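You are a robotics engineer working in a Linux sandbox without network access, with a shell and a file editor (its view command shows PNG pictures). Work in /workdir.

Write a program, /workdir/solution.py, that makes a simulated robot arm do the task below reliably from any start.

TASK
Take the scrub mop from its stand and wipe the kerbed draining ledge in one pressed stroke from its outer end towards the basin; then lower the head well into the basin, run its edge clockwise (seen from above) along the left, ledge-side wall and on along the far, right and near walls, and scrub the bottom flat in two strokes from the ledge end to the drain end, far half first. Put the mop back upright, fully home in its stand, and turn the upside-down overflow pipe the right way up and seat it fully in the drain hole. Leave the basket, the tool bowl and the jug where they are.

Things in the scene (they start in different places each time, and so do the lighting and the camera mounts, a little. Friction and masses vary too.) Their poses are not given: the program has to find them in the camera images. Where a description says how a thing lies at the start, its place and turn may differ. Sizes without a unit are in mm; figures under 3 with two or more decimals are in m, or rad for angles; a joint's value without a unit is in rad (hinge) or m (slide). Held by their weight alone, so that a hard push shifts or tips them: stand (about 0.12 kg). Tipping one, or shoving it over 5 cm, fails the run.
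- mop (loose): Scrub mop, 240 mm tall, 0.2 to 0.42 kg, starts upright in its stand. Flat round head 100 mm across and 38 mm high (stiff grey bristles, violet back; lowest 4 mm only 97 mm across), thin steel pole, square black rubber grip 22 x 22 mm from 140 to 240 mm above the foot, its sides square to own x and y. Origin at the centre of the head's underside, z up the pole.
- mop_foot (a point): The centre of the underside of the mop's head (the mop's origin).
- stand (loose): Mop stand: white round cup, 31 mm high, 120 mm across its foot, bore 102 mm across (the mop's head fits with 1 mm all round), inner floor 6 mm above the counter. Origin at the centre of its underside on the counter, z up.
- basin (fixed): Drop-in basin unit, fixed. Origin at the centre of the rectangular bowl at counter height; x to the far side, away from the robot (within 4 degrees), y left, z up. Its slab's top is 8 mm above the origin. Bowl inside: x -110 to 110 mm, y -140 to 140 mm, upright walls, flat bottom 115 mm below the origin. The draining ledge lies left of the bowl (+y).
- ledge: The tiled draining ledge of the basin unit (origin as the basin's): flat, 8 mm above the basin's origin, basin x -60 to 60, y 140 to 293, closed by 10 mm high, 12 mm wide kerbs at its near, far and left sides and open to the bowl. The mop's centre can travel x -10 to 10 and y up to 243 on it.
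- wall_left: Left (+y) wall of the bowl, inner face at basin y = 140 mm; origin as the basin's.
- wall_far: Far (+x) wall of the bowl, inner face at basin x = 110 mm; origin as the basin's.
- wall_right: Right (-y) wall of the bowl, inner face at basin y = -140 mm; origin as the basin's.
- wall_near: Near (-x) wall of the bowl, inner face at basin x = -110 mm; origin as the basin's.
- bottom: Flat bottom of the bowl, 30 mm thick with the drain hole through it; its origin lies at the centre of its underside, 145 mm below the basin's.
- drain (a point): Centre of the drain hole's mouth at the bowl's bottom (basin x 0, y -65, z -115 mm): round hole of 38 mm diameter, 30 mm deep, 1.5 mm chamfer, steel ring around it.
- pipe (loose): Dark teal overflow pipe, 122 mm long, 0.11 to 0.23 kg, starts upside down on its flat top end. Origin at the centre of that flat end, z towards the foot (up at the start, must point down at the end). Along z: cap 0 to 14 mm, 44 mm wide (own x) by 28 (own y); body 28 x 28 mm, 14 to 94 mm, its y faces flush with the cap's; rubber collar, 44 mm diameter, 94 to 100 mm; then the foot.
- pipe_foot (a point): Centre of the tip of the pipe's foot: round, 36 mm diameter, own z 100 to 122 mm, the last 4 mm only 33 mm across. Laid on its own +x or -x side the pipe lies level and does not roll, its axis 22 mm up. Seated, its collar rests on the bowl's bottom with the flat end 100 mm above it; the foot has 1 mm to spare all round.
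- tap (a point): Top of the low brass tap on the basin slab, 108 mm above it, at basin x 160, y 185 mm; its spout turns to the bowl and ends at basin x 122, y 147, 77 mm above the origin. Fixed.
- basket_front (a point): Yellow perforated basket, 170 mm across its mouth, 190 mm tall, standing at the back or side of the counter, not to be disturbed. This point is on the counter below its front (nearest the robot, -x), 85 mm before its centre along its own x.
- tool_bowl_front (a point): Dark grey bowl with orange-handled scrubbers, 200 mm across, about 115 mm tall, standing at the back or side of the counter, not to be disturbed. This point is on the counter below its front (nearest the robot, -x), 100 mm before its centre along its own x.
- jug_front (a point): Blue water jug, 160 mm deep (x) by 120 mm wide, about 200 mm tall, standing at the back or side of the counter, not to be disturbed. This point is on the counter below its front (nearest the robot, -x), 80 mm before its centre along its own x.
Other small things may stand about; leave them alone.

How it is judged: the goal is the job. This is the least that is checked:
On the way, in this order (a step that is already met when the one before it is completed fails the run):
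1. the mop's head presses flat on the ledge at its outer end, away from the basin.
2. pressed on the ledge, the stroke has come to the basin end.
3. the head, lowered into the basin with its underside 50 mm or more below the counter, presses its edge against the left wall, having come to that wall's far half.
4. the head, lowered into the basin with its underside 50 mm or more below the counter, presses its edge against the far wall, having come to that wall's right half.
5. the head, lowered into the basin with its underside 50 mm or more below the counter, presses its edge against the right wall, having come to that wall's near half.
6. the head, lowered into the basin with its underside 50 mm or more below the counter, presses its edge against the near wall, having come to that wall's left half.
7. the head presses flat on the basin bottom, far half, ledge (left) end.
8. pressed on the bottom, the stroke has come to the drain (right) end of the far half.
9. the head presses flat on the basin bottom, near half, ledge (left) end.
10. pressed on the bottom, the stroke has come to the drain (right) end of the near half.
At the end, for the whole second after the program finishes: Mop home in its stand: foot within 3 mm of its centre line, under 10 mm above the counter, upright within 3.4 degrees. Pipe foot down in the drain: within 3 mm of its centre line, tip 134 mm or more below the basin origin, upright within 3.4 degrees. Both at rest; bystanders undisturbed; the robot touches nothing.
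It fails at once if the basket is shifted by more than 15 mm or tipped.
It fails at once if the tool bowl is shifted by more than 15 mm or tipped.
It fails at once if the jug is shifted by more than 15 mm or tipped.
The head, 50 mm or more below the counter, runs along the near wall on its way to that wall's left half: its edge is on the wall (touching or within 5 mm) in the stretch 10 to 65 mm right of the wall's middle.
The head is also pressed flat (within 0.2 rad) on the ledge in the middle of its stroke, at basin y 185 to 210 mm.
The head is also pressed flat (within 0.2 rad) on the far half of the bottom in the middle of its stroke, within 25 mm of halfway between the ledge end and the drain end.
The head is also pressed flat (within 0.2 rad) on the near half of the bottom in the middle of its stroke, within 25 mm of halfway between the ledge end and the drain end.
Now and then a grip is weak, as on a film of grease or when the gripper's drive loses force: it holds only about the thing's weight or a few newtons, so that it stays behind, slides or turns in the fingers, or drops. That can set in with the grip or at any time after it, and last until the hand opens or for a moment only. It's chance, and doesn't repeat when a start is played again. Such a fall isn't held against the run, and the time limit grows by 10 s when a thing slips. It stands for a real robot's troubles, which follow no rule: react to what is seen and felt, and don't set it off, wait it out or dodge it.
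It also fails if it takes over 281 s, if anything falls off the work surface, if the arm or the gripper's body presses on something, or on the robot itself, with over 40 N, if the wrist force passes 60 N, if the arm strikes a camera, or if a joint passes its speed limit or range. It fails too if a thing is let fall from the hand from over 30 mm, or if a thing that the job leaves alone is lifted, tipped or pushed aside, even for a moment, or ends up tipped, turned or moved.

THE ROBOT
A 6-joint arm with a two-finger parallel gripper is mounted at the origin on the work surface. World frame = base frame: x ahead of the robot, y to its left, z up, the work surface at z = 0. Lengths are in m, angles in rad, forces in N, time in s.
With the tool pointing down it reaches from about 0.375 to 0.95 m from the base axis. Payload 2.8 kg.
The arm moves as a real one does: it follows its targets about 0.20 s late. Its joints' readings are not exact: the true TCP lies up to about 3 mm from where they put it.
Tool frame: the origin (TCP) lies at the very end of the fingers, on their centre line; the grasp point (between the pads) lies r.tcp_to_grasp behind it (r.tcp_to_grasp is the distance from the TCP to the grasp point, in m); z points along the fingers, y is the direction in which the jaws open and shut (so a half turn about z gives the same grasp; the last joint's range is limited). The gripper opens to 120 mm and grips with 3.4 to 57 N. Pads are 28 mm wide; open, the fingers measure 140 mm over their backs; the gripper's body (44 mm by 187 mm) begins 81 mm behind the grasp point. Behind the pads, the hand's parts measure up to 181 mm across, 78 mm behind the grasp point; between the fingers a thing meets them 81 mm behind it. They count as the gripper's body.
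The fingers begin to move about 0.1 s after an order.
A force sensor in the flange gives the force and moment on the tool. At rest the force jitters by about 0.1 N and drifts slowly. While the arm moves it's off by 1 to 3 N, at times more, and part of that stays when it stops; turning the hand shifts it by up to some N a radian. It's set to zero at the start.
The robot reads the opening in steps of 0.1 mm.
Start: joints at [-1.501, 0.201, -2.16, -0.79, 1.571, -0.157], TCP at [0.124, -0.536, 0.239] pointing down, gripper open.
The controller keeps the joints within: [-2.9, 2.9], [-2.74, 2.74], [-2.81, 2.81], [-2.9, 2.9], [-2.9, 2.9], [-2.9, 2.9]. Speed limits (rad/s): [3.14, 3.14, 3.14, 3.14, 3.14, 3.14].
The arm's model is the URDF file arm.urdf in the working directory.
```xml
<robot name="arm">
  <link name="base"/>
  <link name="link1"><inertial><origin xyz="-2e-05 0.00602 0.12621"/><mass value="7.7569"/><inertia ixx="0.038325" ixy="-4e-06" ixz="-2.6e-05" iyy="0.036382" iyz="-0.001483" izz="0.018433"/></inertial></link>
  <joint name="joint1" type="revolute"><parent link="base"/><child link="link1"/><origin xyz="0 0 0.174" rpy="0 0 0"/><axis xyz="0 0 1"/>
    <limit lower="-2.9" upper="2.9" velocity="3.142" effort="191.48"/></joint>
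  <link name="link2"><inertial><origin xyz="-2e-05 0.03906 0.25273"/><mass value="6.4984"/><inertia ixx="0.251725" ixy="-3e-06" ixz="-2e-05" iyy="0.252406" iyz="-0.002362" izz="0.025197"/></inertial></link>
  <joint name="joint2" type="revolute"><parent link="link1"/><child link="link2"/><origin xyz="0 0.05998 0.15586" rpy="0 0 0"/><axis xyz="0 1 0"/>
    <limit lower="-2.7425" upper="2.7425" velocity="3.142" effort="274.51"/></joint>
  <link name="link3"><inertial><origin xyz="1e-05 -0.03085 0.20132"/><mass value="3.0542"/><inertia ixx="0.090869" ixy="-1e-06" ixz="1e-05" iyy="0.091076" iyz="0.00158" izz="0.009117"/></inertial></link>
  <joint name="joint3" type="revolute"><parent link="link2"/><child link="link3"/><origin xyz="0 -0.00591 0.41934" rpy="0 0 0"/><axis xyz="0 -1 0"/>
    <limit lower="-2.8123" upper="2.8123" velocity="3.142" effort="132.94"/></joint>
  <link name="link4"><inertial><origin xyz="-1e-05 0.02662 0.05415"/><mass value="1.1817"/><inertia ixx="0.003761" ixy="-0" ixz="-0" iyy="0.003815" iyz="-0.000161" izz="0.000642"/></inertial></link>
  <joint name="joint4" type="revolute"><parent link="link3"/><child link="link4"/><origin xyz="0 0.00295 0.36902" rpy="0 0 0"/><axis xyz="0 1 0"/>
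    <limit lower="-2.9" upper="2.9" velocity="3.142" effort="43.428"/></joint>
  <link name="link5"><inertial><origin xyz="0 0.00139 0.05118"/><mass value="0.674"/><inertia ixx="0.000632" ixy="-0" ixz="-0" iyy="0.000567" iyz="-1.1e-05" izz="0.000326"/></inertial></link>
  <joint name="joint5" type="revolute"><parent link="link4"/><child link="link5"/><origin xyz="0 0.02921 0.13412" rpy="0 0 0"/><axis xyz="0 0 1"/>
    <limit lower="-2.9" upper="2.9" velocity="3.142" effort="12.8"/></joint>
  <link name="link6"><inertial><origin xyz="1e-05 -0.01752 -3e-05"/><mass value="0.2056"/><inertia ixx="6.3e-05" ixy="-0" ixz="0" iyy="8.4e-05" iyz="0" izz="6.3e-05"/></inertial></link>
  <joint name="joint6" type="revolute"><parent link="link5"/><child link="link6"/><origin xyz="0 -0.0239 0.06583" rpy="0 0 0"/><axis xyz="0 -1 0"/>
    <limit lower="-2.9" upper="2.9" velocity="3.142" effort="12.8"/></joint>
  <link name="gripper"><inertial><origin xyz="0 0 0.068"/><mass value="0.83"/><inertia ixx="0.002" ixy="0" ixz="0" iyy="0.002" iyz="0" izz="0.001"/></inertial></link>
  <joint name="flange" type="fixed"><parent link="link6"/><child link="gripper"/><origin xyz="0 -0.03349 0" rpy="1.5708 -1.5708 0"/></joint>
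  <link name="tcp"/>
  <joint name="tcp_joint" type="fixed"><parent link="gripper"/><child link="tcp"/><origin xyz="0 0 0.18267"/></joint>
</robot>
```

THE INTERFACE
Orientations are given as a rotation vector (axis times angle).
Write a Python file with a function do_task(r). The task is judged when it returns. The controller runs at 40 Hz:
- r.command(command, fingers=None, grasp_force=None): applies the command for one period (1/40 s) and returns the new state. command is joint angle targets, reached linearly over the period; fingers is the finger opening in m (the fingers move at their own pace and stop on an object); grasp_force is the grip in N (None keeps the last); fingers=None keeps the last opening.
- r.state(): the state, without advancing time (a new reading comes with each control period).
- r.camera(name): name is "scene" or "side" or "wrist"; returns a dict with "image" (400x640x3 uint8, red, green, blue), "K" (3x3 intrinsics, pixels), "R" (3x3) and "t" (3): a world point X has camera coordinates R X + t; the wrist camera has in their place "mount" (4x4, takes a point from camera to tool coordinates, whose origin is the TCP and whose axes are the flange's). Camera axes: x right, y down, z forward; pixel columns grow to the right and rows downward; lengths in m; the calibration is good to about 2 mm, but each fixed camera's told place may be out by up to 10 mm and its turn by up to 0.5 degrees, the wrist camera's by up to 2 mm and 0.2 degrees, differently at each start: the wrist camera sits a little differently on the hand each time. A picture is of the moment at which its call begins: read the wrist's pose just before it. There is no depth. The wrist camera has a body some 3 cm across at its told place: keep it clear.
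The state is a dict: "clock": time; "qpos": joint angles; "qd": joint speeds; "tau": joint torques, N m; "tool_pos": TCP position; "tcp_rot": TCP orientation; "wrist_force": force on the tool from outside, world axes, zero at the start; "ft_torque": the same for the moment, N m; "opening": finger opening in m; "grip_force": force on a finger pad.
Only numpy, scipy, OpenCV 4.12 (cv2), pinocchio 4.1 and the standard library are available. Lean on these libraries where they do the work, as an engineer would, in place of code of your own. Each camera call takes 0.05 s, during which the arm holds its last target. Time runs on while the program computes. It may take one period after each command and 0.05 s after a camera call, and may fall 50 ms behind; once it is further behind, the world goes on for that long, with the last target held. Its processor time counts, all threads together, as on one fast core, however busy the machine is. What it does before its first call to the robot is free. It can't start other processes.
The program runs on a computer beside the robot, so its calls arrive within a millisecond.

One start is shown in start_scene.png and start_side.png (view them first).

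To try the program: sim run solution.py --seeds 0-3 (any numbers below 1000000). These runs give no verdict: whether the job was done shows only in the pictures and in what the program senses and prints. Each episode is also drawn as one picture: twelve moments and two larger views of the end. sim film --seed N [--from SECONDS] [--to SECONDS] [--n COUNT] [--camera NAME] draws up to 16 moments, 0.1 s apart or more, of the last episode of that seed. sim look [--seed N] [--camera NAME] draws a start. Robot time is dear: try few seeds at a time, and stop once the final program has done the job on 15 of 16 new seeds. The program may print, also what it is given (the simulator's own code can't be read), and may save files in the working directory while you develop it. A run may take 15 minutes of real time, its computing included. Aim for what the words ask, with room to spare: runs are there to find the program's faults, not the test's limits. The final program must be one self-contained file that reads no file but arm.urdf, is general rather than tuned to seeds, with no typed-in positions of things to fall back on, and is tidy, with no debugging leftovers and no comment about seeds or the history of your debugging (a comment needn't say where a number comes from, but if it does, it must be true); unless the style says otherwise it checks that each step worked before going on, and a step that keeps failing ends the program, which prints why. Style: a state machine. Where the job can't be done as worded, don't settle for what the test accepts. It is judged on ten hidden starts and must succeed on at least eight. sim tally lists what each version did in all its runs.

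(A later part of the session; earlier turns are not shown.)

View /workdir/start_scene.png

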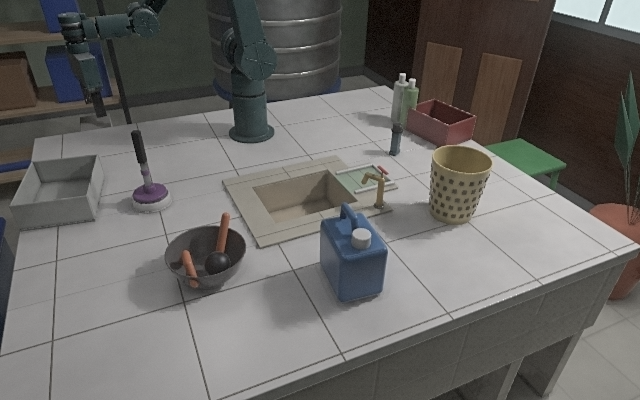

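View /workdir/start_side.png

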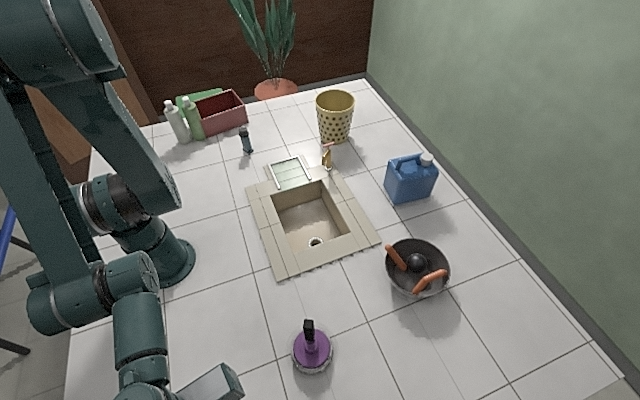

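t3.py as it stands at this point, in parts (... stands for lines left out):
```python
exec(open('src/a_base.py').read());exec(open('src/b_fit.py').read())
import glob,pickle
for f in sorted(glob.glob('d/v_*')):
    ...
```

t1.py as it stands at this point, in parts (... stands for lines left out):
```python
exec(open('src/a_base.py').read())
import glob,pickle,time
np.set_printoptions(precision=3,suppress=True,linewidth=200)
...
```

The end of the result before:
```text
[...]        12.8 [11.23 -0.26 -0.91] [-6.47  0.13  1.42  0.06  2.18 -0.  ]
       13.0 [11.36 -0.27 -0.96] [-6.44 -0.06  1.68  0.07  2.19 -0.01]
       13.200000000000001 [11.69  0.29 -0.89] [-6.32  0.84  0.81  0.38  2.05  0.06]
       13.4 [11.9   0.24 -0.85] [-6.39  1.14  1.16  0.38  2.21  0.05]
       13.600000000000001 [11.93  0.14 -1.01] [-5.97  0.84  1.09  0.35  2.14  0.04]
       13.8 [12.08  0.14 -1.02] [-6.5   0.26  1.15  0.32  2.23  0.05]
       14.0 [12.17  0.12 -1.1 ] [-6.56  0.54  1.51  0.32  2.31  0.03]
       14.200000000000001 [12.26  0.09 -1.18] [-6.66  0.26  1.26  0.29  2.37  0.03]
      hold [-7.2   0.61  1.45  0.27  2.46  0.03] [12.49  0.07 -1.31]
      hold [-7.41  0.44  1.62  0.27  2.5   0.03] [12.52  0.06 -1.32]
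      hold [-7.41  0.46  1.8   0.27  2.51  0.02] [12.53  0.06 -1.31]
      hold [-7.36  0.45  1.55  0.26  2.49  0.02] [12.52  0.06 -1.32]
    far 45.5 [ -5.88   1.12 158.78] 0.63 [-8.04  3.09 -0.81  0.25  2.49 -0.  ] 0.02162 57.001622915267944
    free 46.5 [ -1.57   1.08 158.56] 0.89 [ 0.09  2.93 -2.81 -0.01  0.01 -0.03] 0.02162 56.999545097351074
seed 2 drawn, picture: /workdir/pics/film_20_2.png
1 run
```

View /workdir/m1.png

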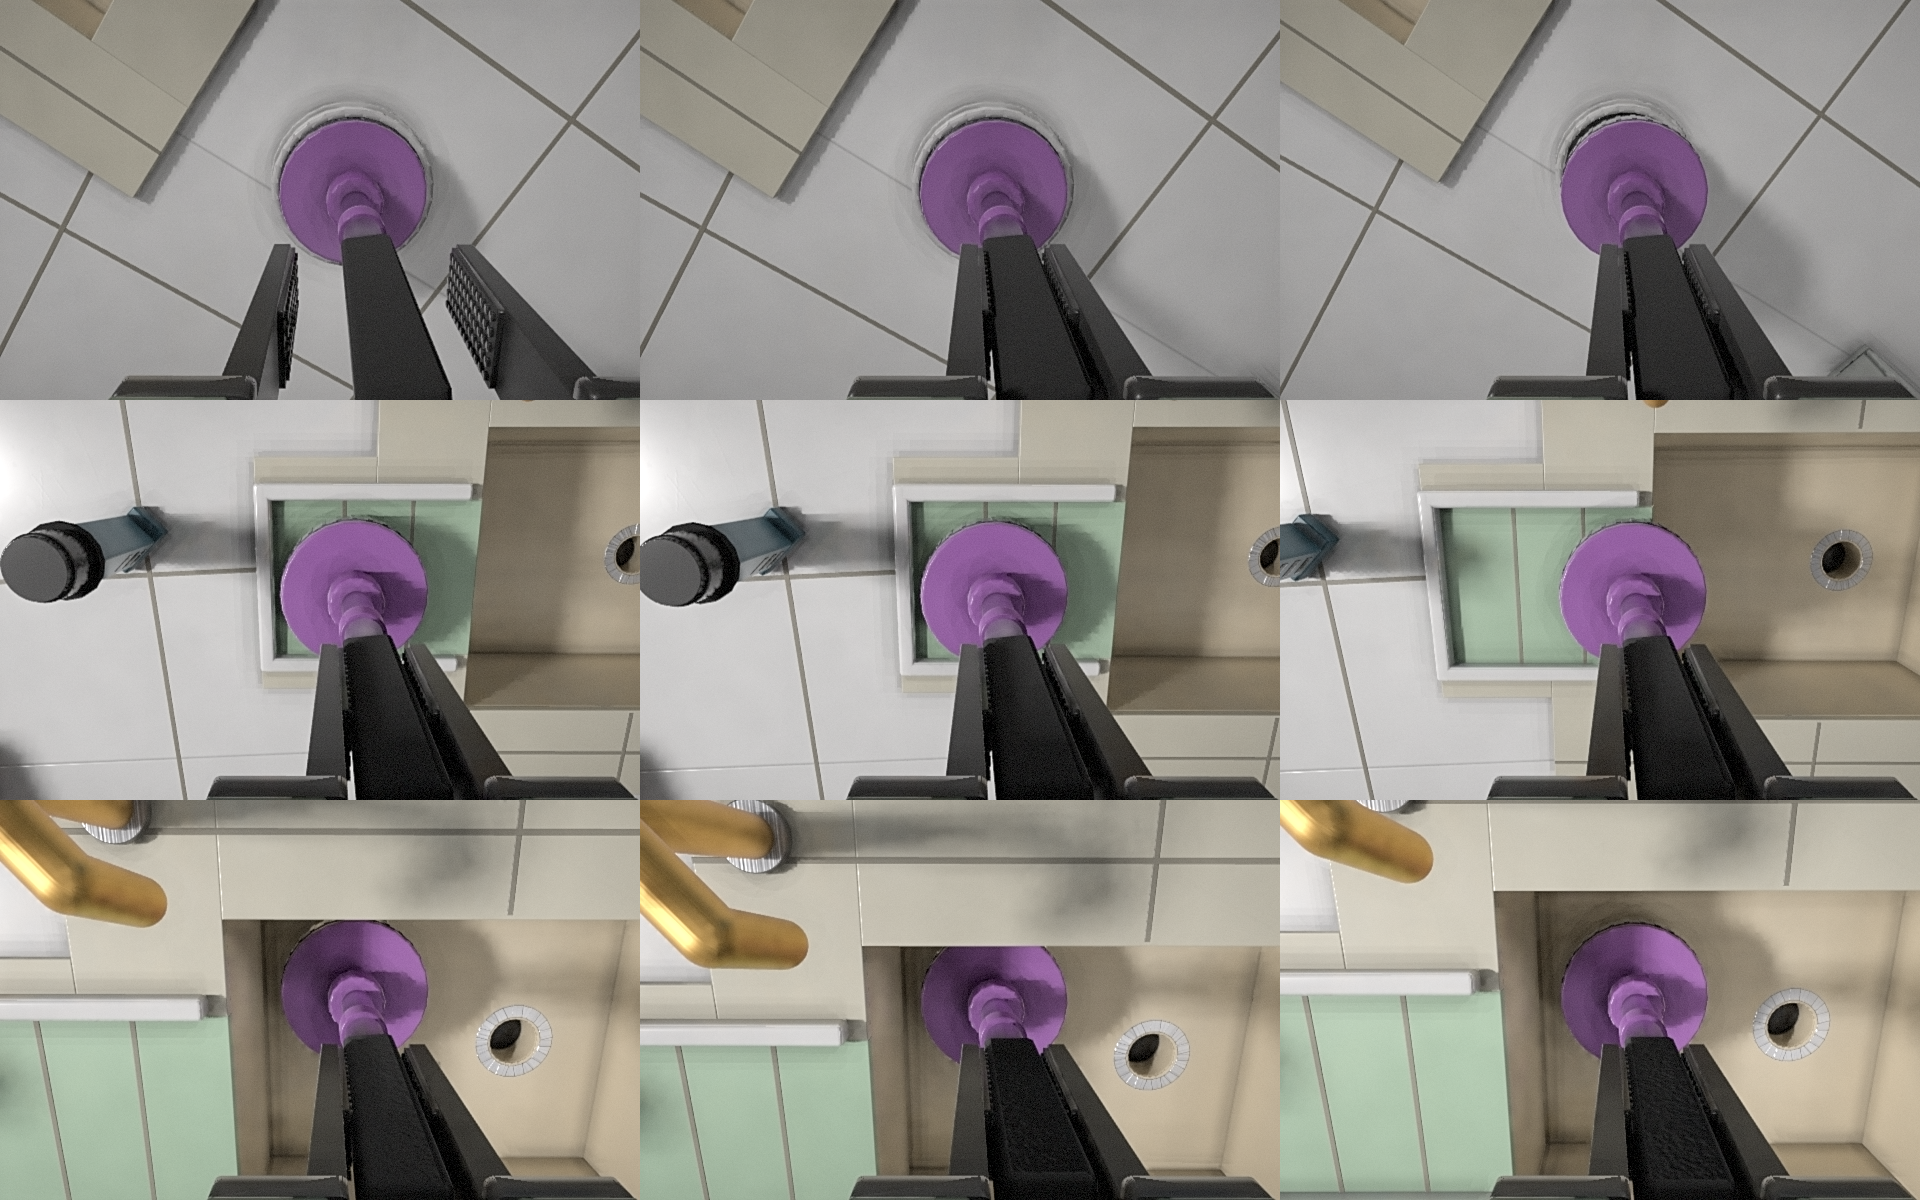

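```bash
cd /workdir; python3 - <<'E'
s=open('src/b_fit.py').read()
i=s.index("# Weights on");j=s.index("def block")
s=s[:i]+'''# A colour is three weights on log(red, green, blue) and a floor; the sum is higher inside a part than around it.
DARK = (-0.4, -0.3, 0.0, -np.inf)
BLACK = (-0.9, 0.7, -0.5, -np.inf)
TEAL = (-2.4, 0.6, 1.3, -np.inf)
VIOLET = (1.5, -3.0, 1.5, 0.2)
BROWN = (2.5, -2.0, -1.5, -np.inf)
STEEL = (-3.0, 0.0, 3.0, -np.inf)
EDGE = 0.25  # fall in that sum across a clear edge


'''+s[j:]
s=s.replace('''def contrast(''','''def tone(view, pixels, colours):
    """How much of its own colour each row of pixels shows."""
    return np.maximum((sample(view.log, pixels) @ colours[:, :3, None])[..., 0], colours[:, 3:])


def contrast(''')
s=s.replace('np.einsum("psc,pc->ps", sample(view.log, pixels), colours)','tone(view, pixels, colours)')
s=s.replace('''    across = sample(view.log, pixels - 2 * normals[:, None]) - sample(view.log, pixels + 2 * normals[:, None])
    score = np.tanh((across @ colours[..., None])[..., 0] / EDGE).mean(0)''','''    inside, outside = (tone(view, pixels + k * normals[:, None], colours) for k in (-2, 2))
    score = np.tanh((inside - outside) / EDGE).mean(0)''')
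s=s.replace('''MOP = [(drum(0.0495, 0.036), VIOLET), (block''','''MOP_BACK = [(drum(0.0495, 0.036), VIOLET)]
MOP = MOP_BACK + [(block''')
s=s.replace('''def turns(T, period, count):
    """Pose T turned about the vertical to evenly spaced headings."""
    return [pose(T[:3, 3], rot(a * Z) @ T[:3, :3]) for''','''def turns(place, period, count, attitude=np.eye(4)):
    """Poses at evenly spaced headings about the vertical through a place."""
    return [pose(place, rot(a * Z)) @ attitude for''')
s=s.replace("ANY_MOTION =","ANY_SHIFT = np.diag([0.01, 0.01, 0.003, 0, 0, 0])[:3]\nANY_MOTION =")
open('src/b_fit.py','w').write(s)

s=open('src/a_base.py').read()
i=s.index("def violet");j=s.index("def counter_grid")
s=s[:i]+'''# ---------------------------------------------------------------- rough finding

VIOLET_HSV = (128, 60, 30), (158, 255, 255)
TEAL_HSV = (86, 50, 20), (106, 255, 190)


def blobs(view, hsv_range, least_area):
    """Centres of the patches of a colour, largest first."""
    hsv = cv2.cvtColor(cv2.blur(view.image, (3, 3)), cv2.COLOR_RGB2HSV)
    _, _, stats, centres = cv2.connectedComponentsWithStats(cv2.inRange(hsv, *hsv_range) * view.visible)
    areas = stats[1:, cv2.CC_STAT_AREA]
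    return [centres[1 + i] for i in np.argsort(-areas) if areas[i] >= least_area]


'''+s[j:]
s=s.replace("step, best = 0.004, (0, None)","step, best, basin = 0.004, 0.5, None").replace('''        if score[i] > best[0]:
            best = score[i], pose(grid[i] * [1, 1, 0], rot(yaw * Z))
    return best''','''        if score[i] > best:
            best, basin = score[i], pose(grid[i] * LEVEL, rot(yaw * Z))
    return basin''').replace('''    order = np.argsort(-score[peaks])
    return grid[peaks][order], score[peaks][order]''','''    return grid[peaks][np.argsort(-score[peaks])]''').replace("X, Y, Z = np.eye(3)\n","X, Y, Z = np.eye(3)\nLEVEL = X + Y\n")
s='''"""Mop a basin's ledge, walls and bottom, put the mop back, and seat the overflow pipe in the drain.

The fixed cameras give rough places; outlines fitted to wrist pictures give exact poses, also of a thing in the hand.
The pipe is turned over on the ledge, the one place known to be clear, in two quarter turns with a new grasp between.
Job is the state machine: each state returns the next one, or raises Setback and is followed by its recovery state.
"""
from collections import Counter
from itertools import product

'''+s
open('src/a_base.py','w').write(s)

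s=open('src/c_arm.py').read()
s=s.replace("FORCE_LIMIT = 32.0","BUMP_FORCE = 18.0").replace("self.FORCE_LIMIT - 10","self.BUMP_FORCE")
s=s.replace("pivot=(0, 0, 0)):\n        \"\"\"Smooth free motion that backs off if it meets something.","pivot=(0, 0, 0), watch=None):\n        \"\"\"Smooth free motion that backs off if it meets something; watch is called every so often.")
s=s.replace('''on its way")
''','''on its way")
            if watch and i % 10 == 9:
                watch()

    def travel(self, goal, height, **options):
        """Move to the goal with the fingertips at a given height or above on the way over."""
        height = max(height, goal[2, 3])
        if self.target[2, 3] < height - 0.003:
            self.move(at_height(self.target, height), **options)
        self.move(at_height(goal, height), **options)
        if goal[2, 3] < height:
            self.move(goal, **options)

    def lower(self, distance, force, speed=0.005):
        """Go down, giving way sideways, until something bears the force; returns the wrench then felt, or None."""
        zero, floor, felt = self.wait(0.5), self.target[2, 3] - distance, np.zeros(6)
        while self.target[2, 3] > floor:
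            felt += 0.5 * (self.wrench - zero - felt)
            if felt[2] > force:
                felt = self.wait(0.4) - zero
                if felt[2] > 0.6 * force:
                    return felt
            sideways = (felt[:3] - np.clip(felt[:3], -1.5, 1.5)) * LEVEL
            ease = np.clip(1.3 - 1.5 * felt[2] / force, 0.2, 1)
            self.step(shifted(self.target, (0.0004 * sideways - ease * speed * Z) * DT))
        return None

    def rub(self, stroke, into, force, contact, gap):
        """Press a held thing on the surface that lies a gap away, slide it along under force control, and let up."""
        start, zero = self.target, self.wait(0.4)
        lever = contact - apply(start, self.FLANGE)
        downward = into[2] < -0.5
        gain = 0.00016 if downward else 0.0008
        depth = 0.0

        def press(share, closing_speed=0.0):
            nonlocal depth
            wrench = self.wrench - zero
            # A sideways force shows more exactly in its moment about the flange than in the force reading.
            felt = -into @ (wrench[:3] if downward else np.cross(wrench[3:], lever) / (lever @ lever))
            depth += DT * (closing_speed if closing_speed and felt < 0.2 * force else gain * (force - felt))
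            if depth > gap + 0.012:
                raise Setback("it gives way when pressed")
            if np.linalg.norm(wrench[:3]) > 35 or np.linalg.norm(wrench[3:]) > 4:
                raise Setback("it caught on something")
            self.step(shifted(start, share * stroke + depth * into))
            return felt

        while press(0, closing_speed=0.004) < 0.75 * force:
            pass
        count = int(np.linalg.norm(stroke) / 0.04 / DT) + 16
        pace = np.minimum(np.minimum(np.arange(count), np.arange(count)[::-1]), 16)
        felt = np.array([press(share) for share in np.r_[np.cumsum(pace) / pace.sum(), np.ones(14)]])
        self.move(shifted(start, stroke))
        if np.mean(felt > 0.3 * force) < 0.92:
            raise Setback("the pressure did not last through the stroke")
''')
s=s.replace('''fingers")

    def wait''','''fingers")
        if self.firm and self.state["grip_force"] < self.GRIP_FORCE / 3:
            self.firm = False
            raise Setback("the grip went weak")

    def wait''').replace("            self.held_width = None\n","            self.held_width, self.firm = None, False\n").replace("        self.held_width = None\n","        self.held_width, self.firm = None, False\n").replace("self.held_width = width","self.held_width, self.firm = width, True").replace("grasp_force=57.0","grasp_force=self.GRIP_FORCE").replace("    FLANGE =","    GRIP_FORCE = 57.0\n    FLANGE =")
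open('src/c_arm.py','w').write(s)
E
cat > src/d_job.py <<'E'


# ---------------------------------------------------------------- the job

SLAB, KERB, BOTTOM = 0.008, 0.018, -0.115  # heights
BOWL = np.array([0.11, 0.14])              # half sizes
STAND_FLOOR, STAND_RIM = 0.006, 0.031
HEAD_RADIUS = 0.05
MOP_HOLD = 0.157                           # fingertips above the mop's foot
FLAT_FORCE, WALL_FORCE = 10.0, 4.0
GAP = 0.008                                # a surface is approached by feel from this far
GOOD_MATCH = 0.55

PIPE_TIP = 0.122 * Z
# The ways the pipe can rest, with its middle above the origin of a level surface; lying, its foot points to +x.
ON_CAP = pose()
ON_FOOT = pose(PIPE_TIP, rot(np.pi * Y))
ON_SIDE = pose([-0.061, 0, 0.022], rot(np.pi / 2 * Y))
ON_FACE = pose([-0.061, 0, 0.014], rot((np.pi / 2 - 0.085) * Y) @ rot(np.pi / 2 * Z))
TURNING_PLACE = np.array([-0.012, 0.22, SLAB])  # basin frame
GRASP_TILT = np.radians(52)                     # a quarter turn swings the hand from here to the other side


def level_with(T, axis):
    """Pose T's orientation after the least turn that brings its z axis on to the given one."""
    return rot(unit(np.cross(T[:3, 2], axis)) * angle_between(T[:3, 2], axis)) @ T[:3, :3]


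class Job:
    TRIES = 4

    def __init__(self, r):
        self.arm = Arm(r)
        self.basin = self.mop = self.pipe = None  # poses, as last known
        self.home = None                          # the mop's pose in its stand
        self.pipe_places = []
        self.shape = self.held = None             # the thing in the hand and its pose in the tool frame
        self.chores = [self.wipe_ledge, self.wipe_walls, self.scrub_far_half, self.scrub_near_half, self.return_mop]

    def run(self):
        recovery = {self.grasp_mop: self.set_mop_down, self.check_mop: self.find_mop,
                    self.bring_pipe_to_ledge: self.set_pipe_down, self.lay_pipe_down: self.set_pipe_down,
                    self.seat_pipe: self.set_pipe_down, self.check_pipe: self.find_pipe,
                    **dict.fromkeys(self.chores, self.set_mop_down)}
        failures, state = Counter(), self.survey
        while state:
            try:
                state = state()
            except Setback as why:
                failures[state] += 1
                print(f"{self.arm.state['clock']:.1f} s, {state.__name__}: {why}")
                if failures[state] == self.TRIES:
                    print(f"Giving up: {state.__name__} failed {self.TRIES} times.")
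                    return
                self.arm.firm = False
                state = recovery.get(state, state)
        print("The job is done.")

    # ---- helpers

    @property
    def yaw(self):
        return heading(self.basin[:3, 0])

    def in_basin(self, points):
        return apply(inv(self.basin), points)

    def ground(self, points, margin=0.0):
        """Height of the counter, slab or bowl under the points; the margin narrows the bowl."""
        x, y, _ = self.in_basin(points).T
        in_bowl = (abs(x) < BOWL[0] - margin) & (abs(y) < BOWL[1] - margin)
        on_slab = (abs(x) < 0.19) & (abs(y) < 0.22) | (abs(x) < 0.085) & (y > 0) & (y < 0.31)
        return np.where(in_bowl, BOTTOM, np.where(on_slab, SLAB, 0.0))

    def take(self, shape, T, width):
        self.shape, self.held = shape, inv(self.arm.target) @ T
        self.arm.grip(width)

    def holding(self, T):
        """The tool pose that puts the held thing at pose T."""
        return T @ inv(self.held)

    def fit_held(self, held, view, play):
        """Fit the held thing, with some play along and about the tool's axes; returns its pose there and its match."""
        tool = self.arm.tool
        freedom = np.diag(play) @ np.kron(np.eye(2), tool[:3, :3].T)
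        T, score = fit(self.shape, tool @ held, [view], freedom, (12, 7, 4, 4), apply(inv(held), self.arm.grasp_point))
        return inv(tool) @ T, score

    def refind_held(self):
        """After a slip, find how far the thing has slid and swung in the fingers; False if it is not there."""
        if not self.arm.held_width:
            return False
        view, tool, pivot = self.arm.look(0.2), self.arm.tool, self.arm.grasp_point
        guesses = [pose(pivot, rot(swing * Y)) @ shifted(self.held, -pivot - slide * tool[2, :3])
                   for swing, slide in product(np.arange(-0.6, 0.61, 0.04), np.arange(0, 0.08, 0.012))]
        guesses.sort(key=lambda held: -match(self.shape, tool @ held, [view]))
        play = [0.002, 0.0005, 0.02, 0.05, 0.1, 0]
        held, score = max((self.fit_held(g, view, play) for g in guesses[:6]), key=lambda f: f[1])
        if score > 0.4:
            self.held = held
        return score > 0.4

    def insert(self, goal, tip, depth, force):
        """Lower the held thing into a hole of some depth until it is at the goal, sidestepping the rim if need be."""
        arm, home = self.arm, self.holding(goal)
        arm.move(shifted(home, (depth + 0.005) * Z), 0.05)
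        for _ in range(7):
            felt = arm.lower(arm.target[2, 3] - home[2, 3] + 0.008, force, 0.006)
            if felt is None:
                raise Setback("it found no bottom in the hole")
            if arm.tool[2, 3] < home[2, 3] + 0.005:
                return
            moment = felt[3:] - np.cross(apply(arm.tool @ self.held, tip) - apply(arm.tool, arm.FLANGE), felt[:3])
            arm.move(shifted(arm.target, 0.003 * Z))
            arm.move(shifted(arm.target, -0.0015 * unit(np.cross(Z, moment))))
        raise Setback("it does not go into the hole")

    def let_go(self, width, back):
        """Take the load off, open, and draw the fingers back along their length."""
        arm = self.arm
        arm.held_width, arm.firm = None, False
        arm.move(shifted(arm.target, 0.0005 * Z))
        arm.open(width)
        arm.move(arm.target @ pose(-back * Z))

    # ---- states: looking round

    def survey(self):
        views = self.arm.fixed_views()
        self.basin = spot_basin(views[0])
        mops = [view.on_plane(centre, 0.044) for view in views for centre in blobs(view, VIOLET_HSV, 60)]
        self.pipe_places = list(spot_pipe(views))
        if self.basin is None or not mops or not self.pipe_places:
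            raise Setback("the fixed cameras do not show the basin, the mop and the pipe")
        self.mop = pose(mops[0] * LEVEL + STAND_FLOOR * Z)
        return self.measure_basin

    def measure_basin(self):
        """Fit the basin with the hand turned both ways, which also shows how far the camera is off its told place."""
        arm, above = self.arm, self.basin[:3, 3] + 0.2 * Z
        freedom = np.r_[SLIDE_AND_TURN, ANY_SHIFT[2:]]
        rows, places, yaws = [], [], []
        arm.travel(pose(above, hand_down(-np.pi / 2)), 0.3, speed=0.3)
        for yaw in (-np.pi / 2, 0, np.pi / 2):
            arm.move(pose(above, hand_down(yaw)), turn_speed=1.2)
            view = arm.look()
            T, score = fit(BASIN, locate(BASIN, [self.basin], [view], 40)[0], [view], freedom)
            if score < GOOD_MATCH:
                raise Setback("the wrist camera does not show the basin")
            rows.append(np.c_[np.eye(2), -arm.tool[:2, :2]])
            places.append(T[:2, 3])
            yaws.append(heading(T[:3, 0]))
        solution = np.linalg.lstsq(np.vstack(rows), np.concatenate(places), rcond=None)[0]
        self.basin = pose([*solution[:2], 0], rot(np.mean(yaws) * Z))
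        arm.camera_shift[:2] += solution[2:]
        return self.find_mop

    # ---- states: the mop

    def find_mop(self):
        arm, place, views = self.arm, self.mop[:3, 3], []
        arm.open(0.1)
        for yaw in (0.3, -0.5):
            arm.travel(pose(place + 0.28 * Z, hand_down(yaw)), 0.0, speed=0.3)
            views.append(arm.look())
        T, _ = locate(MOP, turns(place, np.pi / 2, 9), views, 50)
        leaning, score = fit(MOP, T, views, ANY_MOTION)
        if score < GOOD_MATCH:
            raise Setback("the mop is not standing where it was last seen")
        self.mop = leaning if angle_between(leaning[:3, 2], Z) > 0.03 else T
        return self.grasp_mop

    def grasp_mop(self):
        arm, yaw = self.arm, heading(self.mop[:3, 0])
        self.mop = self.mop @ pose(rotation=rot((wrap(yaw + 0.2, np.pi / 2) - 0.2 - yaw) * Z))
        grasp = self.mop @ pose(MOP_HOLD * Z, hand_down(0))
        arm.move(grasp @ pose(-0.11 * Z))
        arm.open(0.06)
        arm.move(grasp, 0.1)
        self.mop, _ = fit(MOP_BACK, self.mop, [arm.look()], SLIDE)
        if self.home is None:
            self.home = self.mop
        self.take(MOP_BACK, self.mop, 0.022)
        arm.move(shifted(grasp, 0.015 * Z), 0.03)
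        self.check_mop_held()
        # The stand gives way to the head once the play between them is used up.
        push = ((arm.tool @ self.held)[:3, 3] - self.home[:3, 3]) * LEVEL
        if 0.001 < np.linalg.norm(push) < 0.008:
            self.home = shifted(self.home, push - 0.001 * unit(push))
        return self.chores[0]

    def watch_mop(self, settle=DT):
        view = self.arm.look(settle)
        held, score = self.fit_held(self.held, view, [0, 0, 0.02, 0.05, 0.1, 0])
        if score < 0.35 or np.linalg.norm(held[:3, 3] - self.held[:3, 3]) > 0.009:
            raise Setback("the mop has moved in the fingers")
        return view

    def check_mop_held(self):
        """Make sure that the mop has not slipped, and follow the little it swings in the fingers."""
        self.held, _ = self.fit_held(self.held, self.watch_mop(0.3), [0, 0, 0, 0.05, 0.1, 0])

    def mop_at(self, x, y, z):
        """The tool pose that holds the mop upright with its foot at a point in the basin frame."""
        return self.holding(self.basin @ pose([x, y, z]))

    def carry_mop(self, goal):
        """Within the bowl the head stays low; anywhere else it goes over the kerbs and the stand's rim."""
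        feet = np.array([(T @ self.held)[:3, 3] for T in (self.arm.target, goal)])
        height = BOTTOM + 0.016 if np.all(self.ground(feet, 0.045) == BOTTOM) else STAND_RIM + 0.014
        self.arm.travel(goal, goal[2, 3] + height - feet[1, 2], speed=0.14, watch=self.watch_mop)
        self.check_mop_held()

    def stroke(self, start, end, into, force, gap):
        """One pressed stroke of the head between two points in the basin frame."""
        start, end, R = np.array(start), np.array(end), self.basin[:3, :3]
        self.arm.move(self.mop_at(*(start - gap * into)), 0.05)
        self.arm.rub(R @ (end - start), R @ into, force, apply(self.basin, start + 0.02 * Z), gap)
        self.watch_mop()

    def flat_stroke(self, x, from_y, to_y, z):
        self.carry_mop(self.mop_at(0.9 * x, from_y - 0.004, z + 2 * GAP))
        self.stroke([x, from_y, z], [x, to_y, z], -Z, FLAT_FORCE, GAP)

    def next_chore(self):
        self.chores.pop(0)
        return self.chores[0]

    def wipe_ledge(self):
        self.flat_stroke(0, 0.238, 0.144, SLAB)
        return self.next_chore()

    def wipe_walls(self):
        gap, z = 0.004, BOTTOM + 0.02
        x, y = BOWL - HEAD_RADIUS - gap
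        corners = np.array([[-x, y, z], [x, y, z], [x, -y, z], [-x, -y, z], [-x, y, z]])
        self.carry_mop(self.mop_at(-x + 0.02, y - 0.02, z))
        for start, end, into in zip(corners, corners[1:], (Y, X, -Y, -X)):
            self.stroke(start + gap * into, end + gap * into, into, WALL_FORCE, gap)
        return self.next_chore()

    def scrub_far_half(self):
        self.flat_stroke(0.052, 0.084, -0.084, BOTTOM)
        return self.next_chore()

    def scrub_near_half(self):
        self.flat_stroke(-0.052, 0.084, -0.084, BOTTOM)
        return self.next_chore()

    def return_mop(self):
        self.carry_mop(self.holding(at_height(self.home, STAND_RIM + 0.014)))
        self.insert(self.home, np.zeros(3), STAND_RIM - STAND_FLOOR, 6.0)
        self.mop = self.home
        self.let_go(0.07, 0.12)
        return self.check_mop

    def check_mop(self):
        view = self.arm.look()
        T, score = fit(MOP, locate(MOP, [self.home], [view])[0], [view], ANY_MOTION)
        if score < GOOD_MATCH or T[2, 3] > STAND_FLOOR + 0.01 or angle_between(T[:3, 2], Z) > 0.04:
            raise Setback("the mop is not home in its stand")
        return self.find_pipe

    def set_mop_down(self):
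        """Stand the mop on the nearest safe place and open the hand, so that it can be gripped afresh."""
        arm = self.arm
        if self.refind_held():
            foot = (arm.target @ self.held)[:3, 3]
            places = [self.basin @ pose(p) for p in ([0, 0.215, SLAB], [0, 0.02, BOTTOM], [0, -0.185, SLAB])]
            if self.ground(foot, 0.03) == BOTTOM:
                place = places[1]
            else:
                place = min([places[0], places[2], self.home], key=lambda T: np.linalg.norm(T[:3, 3] - foot))
            goal = self.holding(place)
            if np.linalg.norm((place[:3, 3] - foot) * LEVEL) > 0.006:
                clear = 0.035 if place is self.home else 0.015
                arm.travel(shifted(goal, clear * Z), 0.0)
            arm.lower(arm.target[2, 3] - goal[2, 3] + 0.006, 5.0, 0.008)
        if self.held is not None:
            foot = (arm.target @ self.held)[:3, 3]
            at_home = np.linalg.norm((foot - self.home[:3, 3]) * LEVEL) < 0.03
            self.mop = at_height(pose(foot), STAND_FLOOR if at_home else self.ground(foot))
        self.let_go(0.1, 0.1)
        return self.find_mop

    # ---- states: the pipe

    def find_pipe(self):
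        """See how the pipe rests now and choose what to do with it."""
        arm = self.arm
        arm.open(0.1)
        if self.pipe is None:
            self.pipe = self.first_sight_of_pipe()
        else:
            self.pipe, score = locate(PIPE, [self.pipe], [arm.look()], 16)
            if score < GOOD_MATCH + 0.1:
                self.pipe = self.hunt_for_pipe()
        T = inv(self.basin) @ self.pipe
        off = abs(apply(T, PIPE_TIP / 2) - TURNING_PLACE)
        in_place = off[0] < 0.012 and off[1] < 0.025
        if T[2, 2] < -0.8:
            return self.seat_pipe
        if in_place and T[2, 2] > 0.8 and abs(T[1, 0]) > 0.98:
            return self.lay_pipe_down
        if in_place and T[1, 2] > 0.98:
            return self.seat_pipe
        return self.bring_pipe_to_ledge

    def two_views(self, place):
        """Wrist pictures of a place from either side of it."""
        views = []
        for side in (-1, 1):
            self.arm.travel(pose(place + 0.06 * side * Y + 0.19 * Z, hand_down(0)), self.arm.target[2, 3], speed=0.3)
            views.append(self.arm.look())
        return views

    def first_sight_of_pipe(self):
        place = self.pipe_places[0]
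        T, score = locate(PIPE, turns(place, np.pi, 18), self.two_views(place), 40)
        if score < GOOD_MATCH:
            self.pipe_places.append(self.pipe_places.pop(0))
            raise Setback("what the fixed cameras showed is not the pipe")
        return T

    def hunt_for_pipe(self):
        """Look for a fallen pipe from high up, trying every way it can rest on every teal patch."""
        def attitudes(place):
            place = place * LEVEL + self.ground(place) * Z
            return (turns(place, np.pi, 9, ON_CAP) + turns(place, np.pi, 9, ON_FOOT)
                    + turns(place, 2 * np.pi, 30, ON_SIDE) + turns(place, 2 * np.pi, 30, ON_FACE))

        for spot in (self.pipe[:3, 3], self.basin[:3, 3], apply(self.basin, 0.35 * Y)):
            self.arm.travel(pose(spot * LEVEL + 0.3 * Z, hand_down(0)), 0.0, speed=0.3)
            view = self.arm.look()
            for centre in blobs(view, TEAL_HSV, 120)[:4]:
                low, high = view.on_plane(centre, BOTTOM + 0.03), view.on_plane(centre, SLAB + 0.03)
                T, score = locate(PIPE, attitudes(low if self.ground(high) == BOTTOM else high), [view])
                if score > 0.45:
                    middle = apply(T, PIPE_TIP / 2)
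                    views = self.two_views(middle * LEVEL + self.ground(middle) * Z)
                    T, _ = locate(PIPE, attitudes(middle), views)
                    T, score = fit(PIPE, T, views, ANY_MOTION, (12, 8, 6, 4, 4), PIPE_TIP / 2)
                    if score > GOOD_MATCH:
                        return T
        raise Setback("the pipe is nowhere to be seen")

    def side_grasp(self, along, towards, tilt):
        """A grasp on the square body, some way along it, with the camera side towards a direction."""
        T, wanted = self.pipe, hand_down(heading(towards), tilt)
        jaws = max((sign * T[:3, i] for sign in (-1, 1) for i in (0, 1)), key=lambda axis: axis @ wanted[:3, 1])
        R = rot(unit(np.cross(wanted[:3, 1], jaws)) * angle_between(wanted[:3, 1], jaws)) @ wanted
        return pose(apply(T, along * Z) + 0.003 * Z, R) @ pose(-self.arm.grasp_point)

    def clear_of_basin(self, grasp):
        body, fingers = block(0.022, 0.094, -0.089, -0.15), block(0.014, 0.034, -0.004, -0.08)
        points = np.vstack([apply(grasp @ pose(-back * Z), np.r_[body, fingers]) for back in (0, 0.02, 0.04, 0.07)])
        return np.all(points[:, 2] > self.ground(points, 0.004) + 0.003)

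    def grasp_pipe(self, grasp, width=0.028):
        arm = self.arm
        ready = grasp @ pose(-0.07 * Z)
        top = max(apply(self.pipe, [0 * Z, PIPE_TIP])[:, 2].max(), SLAB)
        arm.travel(ready, top + 0.045)
        arm.open(width + 0.022)
        seen, score = fit(PIPE, self.pipe, [arm.look()], SLIDE_AND_TURN, (12, 7, 4, 4), PIPE_TIP / 2)
        if score > GOOD_MATCH:
            grasp, self.pipe = seen @ inv(self.pipe) @ grasp, seen
        arm.move(grasp, 0.06)
        arm.wait(0.2)
        self.take(PIPE, self.pipe, width)
        arm.move(shifted(grasp, 0.018 * Z), 0.04)
        self.check_pipe_held()

    def check_pipe_held(self):
        """Make sure that the pipe has not slipped, and measure how it sits in the fingers."""
        view = self.arm.look(0.4)
        held, score = self.fit_held(self.held, view, [0.002, 0.002, 0.002, 0.01, 0.03, 0.01])
        moved = apply(held, [0 * Z, PIPE_TIP]) - apply(self.held, [0 * Z, PIPE_TIP])
        if score < 0.45 or np.linalg.norm(moved, axis=1).max() > 0.008:
            raise Setback("the pipe has moved in the fingers")
        self.held = held
        return view

    def put_pipe(self, goal):
        """From just above it, rest the held pipe at the goal and let go."""
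        arm, width = self.arm, self.arm.held_width
        self.check_pipe_held()
        arm.move(shifted(self.holding(goal), GAP * Z), 0.05)
        if arm.lower(2 * GAP, 4.0) is None:
            raise Setback("the pipe did not come to rest")
        self.pipe = goal
        self.let_go(width + 0.022, 0.08)

    def on_ledge(self, attitude):
        return self.basin @ pose(TURNING_PLACE, rot(np.pi / 2 * Z)) @ attitude

    def nearest_twin(self, goal, count):
        """Of the goal's evenly spaced turns about the pipe's axis, the one that turns the hand least."""
        twins = [goal @ T for T in turns(0 * Z, 2 * np.pi, count)]
        return max(twins, key=lambda T: np.sum(self.holding(T)[:3, :3] * self.arm.target[:3, :3]))

    def bring_pipe_to_ledge(self):
        """Carry the pipe, standing or lying as it is, to the turning place and line it up with the ledge."""
        axis = self.pipe[:3, 2]
        if axis[2] > 0.8:
            self.grasp_pipe(pose(apply(self.pipe, 0.085 * Z), hand_down(0)), 0.044)
            goal = self.nearest_twin(self.on_ledge(ON_CAP), 2)
        else:
            towards = axis if axis @ (X + 0.3 * Y) > 0 else -axis
            self.grasp_pipe(self.reach_lying_pipe(towards))
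            goals = [self.on_ledge(rest) @ T for rest in (ON_SIDE, ON_FACE) for T in turns(0 * Z, 2 * np.pi, 2)]
            goal = min(goals, key=lambda T: self.holding(T)[2, 2])
        self.arm.travel(shifted(self.holding(goal), (KERB - SLAB + 0.012) * Z), 0.0, speed=0.15)
        self.put_pipe(goal)
        return self.find_pipe

    def reach_lying_pipe(self, towards):
        """The most upright grasp of the lying pipe that keeps the hand clear of the basin."""
        lying = self.pipe
        options = product((0, 0.2, -0.2, 0.4, -0.4), (0, 0.25, -0.25, 0.5, -0.5), (0.055, 0.04, 0.07))
        for roll, tilt, along in sorted(options, key=lambda o: 2 * abs(o[0]) + abs(o[1])):
            grasp = lying @ pose(rotation=rot(roll * Z)) @ inv(lying) @ self.side_grasp(along, towards, tilt)
            if self.clear_of_basin(grasp):
                self.pipe = lying @ pose(rotation=rot(roll * Z))  # closing jaws roll the pipe square to themselves
                return grasp
        raise Setback("the pipe lies where the hand cannot get at it")

    def lay_pipe_down(self):
        """The first quarter turn: from standing on its cap to lying with its foot away from the bowl."""
        arm = self.arm
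        self.grasp_pipe(self.side_grasp(0.043, self.basin[:3, 1], GRASP_TILT))
        goal = self.nearest_twin(self.on_ledge(ON_SIDE), 2)
        arm.move(shifted(self.holding(goal), 0.03 * Z), pivot=arm.grasp_point)
        self.put_pipe(goal)
        return self.find_pipe

    def seat_pipe(self):
        """The second quarter turn, and into the drain."""
        arm, left = self.arm, self.basin[:3, 1]
        if self.pipe[2, 2] < -0.8:
            across = self.pipe[:3, 0]
            self.grasp_pipe(self.side_grasp(0.012, across if across[0] > 0 else -across, 0))
            arm.move(shifted(arm.target, 0.02 * Z))
            upright = level_with(arm.target @ self.held, -Z)
        else:
            cap_sticks_out = abs(self.pipe[2, 1]) > 0.7
            self.grasp_pipe(self.side_grasp(0.054 if cap_sticks_out else 0.036, left, GRASP_TILT))
            arm.move(shifted(arm.target, -0.18 * left + 0.005 * Z), 0.15)
            upright = self.nearest_twin(self.basin @ ON_FOOT, 4)[:3, :3]

        def tip_at(point):
            return pose(point, upright) @ pose(-PIPE_TIP)

        arm.move(self.holding(tip_at(apply(self.basin, DRAIN + 0.016 * Z))), 0.1, pivot=arm.grasp_point)
        view = self.check_pipe_held()
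        for corners, _ in PIPE:
            view.hide(apply(arm.tool @ self.held, corners * [1.15, 1.15, 1.02]))
        basin, score = fit(RING, self.basin, [view], ANY_SHIFT, (12, 7, 4, 4))
        trusted = score > 0.4 and np.linalg.norm(basin[:3, 3] - self.basin[:3, 3]) < 0.008
        seated = tip_at(apply(basin if trusted else self.basin, DRAIN - 0.022 * Z))
        self.insert(seated, PIPE_TIP, 0.022, 8.0)
        self.pipe = seated
        self.let_go(0.056, 0.09)
        return self.check_pipe

    def check_pipe(self):
        T, score = fit(PIPE[:3], self.pipe, [self.arm.look()], ANY_MOTION, (12, 7, 4, 4))
        if score < 0.45 or not self.is_seated(T):
            raise Setback("the pipe is not seated")
        return self.withdraw

    def is_seated(self, T):
        error = self.in_basin(apply(T, 0.1 * Z)) - DRAIN
        return np.linalg.norm(error) < 0.008 and angle_between(T[:3, 2], -Z) < 0.05

    def set_pipe_down(self):
        """Rest the pipe as it hangs, on the ledge or the middle of the bowl if it is over one, and open the hand."""
        arm = self.arm
        if self.refind_held():
            middle = apply(arm.target @ self.held, PIPE_TIP / 2)
            lowest = min(apply(arm.target @ self.held, corners)[:, 2].min() for corners, _ in PIPE)
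            place = middle * LEVEL + self.ground(middle) * Z
            if lowest > place[2] + 0.012:
                if place[2] != 0:
                    place = apply(self.basin, TURNING_PLACE if lowest > SLAB else [0, 0, BOTTOM])
                arm.move(shifted(arm.target, (place - middle) * LEVEL))
                arm.move(shifted(arm.target, (place[2] + 0.012 - lowest) * Z), 0.1)
            arm.lower(np.clip(lowest - place[2], 0, 0.012) + 0.004, 3.0, 0.008)
            self.pipe = arm.target @ self.held
        self.let_go(max(arm.state["opening"], 0.028) + 0.022, 0.08)
        return self.find_pipe

    def withdraw(self):
        self.arm.move(shifted(self.arm.target, 0.1 * Z))
        self.arm.wait(0.5)
        return None


def do_task(r):
    Job(r).run()
E
cat > src/z_debug.py <<'E'


import pickle, sys, os
np.set_printoptions(precision=1,suppress=True,linewidth=200)
_L={'pics':[],'log':[]}
def _wrap(cls,name,after):
    f=getattr(cls,name)
    def g(self,*a,**k):
        arm=getattr(self,'arm',self); n=len(_L['log'])
        out=f(self,*a,**k); after(self,arm,out,a,n); return out
    g.__name__=name; setattr(cls,name,g)
def _p(arm,*a): _L.setdefault('txt',[]).append('%6.1f '%arm.state['clock']+' '.join(str(x) for x in a))
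_wrap(Arm,'step',lambda s,arm,o,a,n:_L['log'].append(np.r_[arm.state['clock'],arm.target[:3,3],arm.state['tool_pos'],arm.wrench,arm.state['opening'],arm.state['grip_force']]))
def _rub(s,arm,o,a,n):
    L=np.array(_L['log'][n:]); w=L[:,7:13]-L[10:16,7:13].mean(0); into=a[1]
    f=w[:,2] if into[2]<-.5 else -np.cross(w[:,3:],-Z)@into/.32
    k=int(np.linalg.norm(a[0])/.001)+16+14; f2=f[-k-12:-14]
    _p(arm,'rub',into,'min/mean/max',np.array([f2.min(),f2.mean(),f.max()]),'depth',((L[[-k-12,-16],1:4]-L[0,1:4])@into-a[4])*1e3,'open',L[-1,13])
_wrap(Arm,'rub',_rub)
_wrap(Arm,'lower',lambda s,arm,o,a,n:_p(arm,'lower',o,arm.tool[:3,3]*1e3))
_wrap(Arm,'grip',lambda s,arm,o,a,n:_p(arm,'grip',arm.state['opening'],arm.state['grip_force'],arm.wrench-_L['log'][n][7:13]))
_wrap(Job,'insert',lambda s,arm,o,a,n:_p(arm,'inserted',((arm.tool@s.held)[:3,3]-a[0][:3,3])*1e3))
for _n in 'survey measure_basin find_mop grasp_mop wipe_ledge wipe_walls scrub_far_half scrub_near_half return_mop check_mop set_mop_down find_pipe bring_pipe_to_ledge lay_pipe_down seat_pipe check_pipe set_pipe_down'.split():
    _wrap(Job,_n,lambda s,arm,o,a,n,_n=_n:_p(arm,'== done',_n,'peakF %.1f'%max([np.linalg.norm(l[7:10]) for l in _L['log'][n:]]+[0]),arm.camera_shift*1e3 if _n=='measure_basin' else ''))
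_fit=fit
def fit(shape,T0,views,*a,**k):
    T,s=_fit(shape,T0,views,*a,**k); fr=sys._getframe(1); who=fr.f_code.co_name
    if who=='fit_held': who=fr.f_back.f_code.co_name
    if who!='<genexpr>': _note(who,shape,T0,T,s,views)
    return T,s
_loc=locate
def locate(shape,g,views,*a,**k):
    T,s=_loc(shape,g,views,*a,**k); _note('loc:'+sys._getframe(1).f_code.co_name,shape,g[0],T,s,views); return T,s
def _note(who,shape,T0,T,s,views):
    arm=_L['arm']; d=(T-T0)[:3,3]*1e3
    if who=='watch_mop' and s>.55 and np.linalg.norm(d)<4.5: return
    _p(arm,'  ',who,'s=%.2f'%s,T[:3,3]*1e3,'d',d,'rot',np.degrees(pin.log3(T[:3,:3]@T0[:3,:3].T)))
    v=views[-1]; _L['pics'].append(('%.1f %s %.2f'%(arm.state['clock'],who,s),v.image,v.project(apply(T,outline(shape,T,v)[0])),v.K,v.camera,v.visible,T0,T))
def do_task(r):
    tag='%05d'%(abs(r.camera('side')['t'][0])*1e5); print('tag',tag)
    j=Job(_hook(r) if '_hook' in globals() else r); _L['arm']=j.arm; _L['job']=j
    try: j.run()
    finally:
        del _L['arm'],_L['job']; open(f'd/r_{tag}.txt','w').write('\n'.join(_L['txt'])+'\n'); pickle.dump(_L,open(f'd/r_{tag}.pkl','wb'))
E
sed -i '/^from scipy.spatial/d' src/a_base.py
cat > mk.sh <<'E'
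cat src/a_base.py src/b_fit.py src/c_arm.py src/d_job.py > solution.py; cat solution.py src/z_debug.py > dbg.py
E
cat > pv.py <<'E'
import pickle,sys,cv2,numpy as np,re
L=pickle.load(open(f'd/r_{sys.argv[1]}.pkl','rb')); out=[]; t0=float(sys.argv[3]) if len(sys.argv)>3 else 0
for n,im,p,*_ in L['pics']:
    if re.search(sys.argv[2],n) and float(n.split()[0])>=t0:
        im=im[...,::-1].copy()
        for q in p: cv2.circle(im,tuple(np.round(q).astype(int)),1,(0,0,255),-1)
        cv2.putText(im,n,(5,20),0,.7,(0,255,255),2); out.append(im)
out=out[:12]
while len(out)%3: out.append(out[0]*0)
cv2.imwrite('m1.png',np.vstack([np.hstack(out[i:i+3]) for i in range(0,len(out),3)]))
E
sh mk.sh; sim run dbg.py --seeds 2; cat d/r_55619.txt
```

```text
seed 2: ran (114.29 s, 0.12 s of it while the program computed)
  peaks (forces smoothed over 0.04 s; joint_speed as a share of its limit): {'wrist_N': 10.15, 'joint_speed': 0.61}
  printed:
    tag 55619
    41.2 s, wipe_walls: the pressure did not last through the stroke
    70.6 s, wipe_walls: the pressure did not last through the stroke
    91.9 s, wipe_walls: the pressure did not last through the stroke
    113.0 s, wipe_walls: the pressure did not last through the stroke
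    Giving up: wipe_walls failed 4 times.
seed 2 drawn, picture: /workdir/pics/film_21_2.png
1 run
   0.1 == done survey peakF 0.0 
   4.6    loc:measure_basin s=0.89 [515.7  33.2  -0. ] d [-13.2  -9.2  -0. ] rot [0.  0.  0.5]
   4.6    measure_basin s=0.90 [515.6  33.6  -0.8] d [-0.1  0.3 -0.8] rot [0. 0. 0.]
   6.7    loc:measure_basin s=0.80 [515.9  30.6   0. ] d [-13.  -11.7   0. ] rot [0.  0.  0.6]
   6.7    measure_basin s=0.82 [515.9  30.8  -0.8] d [-0.1  0.2 -0.8] rot [ 0. -0. -0.]
   8.7    loc:measure_basin s=0.75 [518.4  31.1   0. ] d [-10.5 -11.3   0. ] rot [0.  0.  0.5]
   8.7    measure_basin s=0.78 [518.5  31.1  -0.8] d [ 0.1 -0.  -0.8] rot [0.  0.  0.1]
   8.7 == done measure_basin peakF 5.2 [ 1.2 -1.5  0. ]
  13.4    loc:find_mop s=0.89 [ 414.6 -306.5    6. ] d [-7.5  0.6 -0. ] rot [ 0.   0.  38.3]
  13.4    find_mop s=0.91 [ 413.8 -306.5    1.8] d [-0.8 -0.  -4.2] rot [ 0.1 -0.1  2.4]
  13.4 == done find_mop peakF 6.1 
  16.2    grasp_mop s=0.80 [ 414.8 -306.3    6. ] d [0.2 0.1 0. ] rot [ 0.  0. -0.]
  17.2 grip 0.02162 57.00130105018616 [-0.5  0.1  0.3  0.2  0.   0. ]
  18.1    watch_mop s=0.88 [ 413.3 -305.3   14.8] d [-0.7  0.1 -5.1] rot [0.  0.2 0. ]
  18.1    check_mop_held s=0.82 [ 414.1 -305.3   19.9] d [0.1 0.1 0. ] rot [ 0. -0. -0.]
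  18.1 == done grasp_mop peakF 3.6 
  18.4    watch_mop s=0.87 [ 413.2 -305.2   18.5] d [-0.6 -0.1 -5.2] rot [-0.1  0.2  0. ]
  18.8    watch_mop s=0.88 [ 414.1 -306.2   39. ] d [-0.7 -0.1 -5.5] rot [-0.   0.2  0. ]
  19.2    watch_mop s=0.88 [ 414.4 -306.3   40.2] d [-0.6 -0.1 -5.5] rot [-0.   0.2 -0. ]
  19.5    watch_mop s=0.88 [ 416.4 -294.8   40.1] d [-0.6 -0.2 -5.2] rot [-0.1  0.2  0. ]
  19.8    watch_mop s=0.88 [ 420.2 -274.    39.8] d [-0.6 -0.3 -5.1] rot [-0.1  0.2  0. ]
  20.1    watch_mop s=0.88 [ 426.7 -242.6   39.8] d [-0.7 -0.3 -5.2] rot [-0.1  0.2 -0. ]
  20.5    watch_mop s=0.88 [ 435.4 -199.8   39.8] d [-0.6 -0.3 -5.3] rot [-0.1  0.2 -0. ]
  20.8    watch_mop s=0.88 [ 446.  -147.7   40.1] d [-0.5 -0.3 -5.1] rot [-0.1  0.2 -0. ]
  21.1    watch_mop s=0.88 [457.9 -88.3  40.3] d [-0.4 -0.4 -5. ] rot [-0.1  0.1 -0. ]
  21.4    watch_mop s=0.88 [467.4 -24.1  41. ] d [-0.4 -0.3 -4.7] rot [-0.1  0.1 -0. ]
  22.1    watch_mop s=0.87 [494.9  98.9  43. ] d [ 0.  -0.4 -4.7] rot [-0.1  0.  -0. ]
  22.4    watch_mop s=0.88 [505.  152.   41.4] d [-0.2 -0.7 -5. ] rot [-0.2  0.1 -0. ]
  22.7    watch_mop s=0.88 [513.3 196.3  40.4] d [-0.4 -0.7 -4.9] rot [-0.2  0.1 -0. ]
  23.1    watch_mop s=0.88 [519.6 229.3  39.9] d [-0.5 -0.7 -5. ] rot [-0.2  0.2 -0. ]
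  23.4    watch_mop s=0.88 [523.8 251.   39.2] d [-0.5 -0.5 -5.7] rot [-0.2  0.2 -0. ]
  23.7    watch_mop s=0.88 [525.9 261.9  39.3] d [-0.5 -0.5 -5.6] rot [-0.2  0.2 -0. ]
  24.2    watch_mop s=0.88 [525.8 265.2  35.6] d [-0.7 -0.5 -5.7] rot [-0.2  0.2 -0. ]
  24.7    watch_mop s=0.87 [527.3 265.6  19.2] d [-0.4 -0.5 -5.6] rot [-0.2  0.2 -0. ]
  24.7    check_mop_held s=0.83 [528.  266.4  24.8] d [0.2 0.3 0. ] rot [ 0.1 -0.1  0. ]
  31.4 rub [ 0.  0. -1.] min/mean/max [ 7.7 10.5 12.8] depth [1.2 1. ] open 0.02162
  31.4 == done wipe_ledge peakF 11.6 
  34.4    check_mop_held s=0.87 [485.   98.9 -94.2] d [ 0.4 -0.5  0. ] rot [-0.2 -0.1  0. ]
  45.4 lower None [527.5  51.7  43.4]
  46.8 == done set_mop_down peakF 5.2 
  49.9    loc:find_mop s=0.79 [ 518.7   52.5 -115. ] d [0.8 0.2 0. ] rot [ 0.   0.  80.3]
  49.9    find_mop s=0.88 [ 518.1   52.6 -120.1] d [-0.7  0.1 -5.1] rot [ 0.  -0.1  4.5]
  49.9 == done find_mop peakF 4.1 
  52.6    grasp_mop s=0.82 [ 519.1   53.2 -115. ] d [0.4 0.7 0. ] rot [ 0. -0.  0.]
  53.6 grip 0.02254 56.998095450690016 [-0.   0.5 -0.5  0.1 -0.1 -0. ]
  54.5    check_mop_held s=0.82 [ 520.    53.4 -100. ] d [-0.2  0.2  0. ] rot [0.1 0.1 0. ]
  54.5 == done grasp_mop peakF 4.5 
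  56.0    check_mop_held s=0.85 [484.2  99.  -95. ] d [-0.1 -0.8 -0. ] rot [-0.3  0.  -0. ]
  62.6 rub [0. 1. 0.] min/mean/max [0.5 5.1 8.3] depth [ 2.1 -1. ] open 0.02254
  62.6    watch_mop s=0.82 [575.6 118.4 -99.6] d [-1.4 -0.3 -4.7] rot [-0.1  0.5  0. ]
  74.8 lower None [518.2  51.6  42.3]
  76.3 == done set_mop_down peakF 8.9 
  79.3    loc:find_mop s=0.79 [ 519.3   52.4 -115. ] d [ 1.4  0.1 -0. ] rot [ 0.  -0.  -0.2]
  79.3    find_mop s=0.88 [ 518.6   52.1 -120. ] d [-0.7 -0.3 -5. ] rot [ 0.1 -0.1 -3.2]
  79.3 == done find_mop peakF 3.8 
  82.0    grasp_mop s=0.83 [ 519.5   52.4 -115. ] d [0.2 0.  0. ] rot [ 0.  0. -0.]
  83.0 grip 0.02162 57.002280950546265 [ 0.  -0.5 -0.3  0.1 -0.   0. ]
  83.9    check_mop_held s=0.86 [ 520.6   53.2 -100. ] d [-0.1  0.8  0. ] rot [0.3 0.  0. ]
  83.9 == done grasp_mop peakF 4.9 
  85.3    check_mop_held s=0.85 [484.1  98.7 -95. ] d [-0.1 -0.9  0. ] rot [-0.3  0.  -0. ]
  96.0 lower None [518.6  52.3  42.1]
  97.4 == done set_mop_down peakF 7.7 
 100.4    loc:find_mop s=0.81 [ 519.5   52.6 -115. ] d [ 1.6  0.3 -0. ] rot [ 0.  -0.  -4.7]
 100.4    find_mop s=0.88 [ 518.9   52.7 -119.9] d [-0.6  0.  -4.9] rot [ 0.1 -0.2 -0.9]
 100.4 == done find_mop peakF 3.9 
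 103.1    grasp_mop s=0.83 [ 519.9   53.1 -115. ] d [0.4 0.5 0. ] rot [ 0. -0.  0.]
 104.1 grip 0.02162 56.99974543239275 [ 0.8 -0.3 -0.2  0.1 -0.  -0. ]
 105.0    check_mop_held s=0.84 [ 520.6   53.1 -100. ] d [-0.3  0.1 -0. ] rot [0.  0.1 0. ]
 105.0 == done grasp_mop peakF 4.3 
 106.4    check_mop_held s=0.85 [484.2  98.7 -95. ] d [-0.1 -0.8 -0. ] rot [-0.3  0.  -0. ]
```

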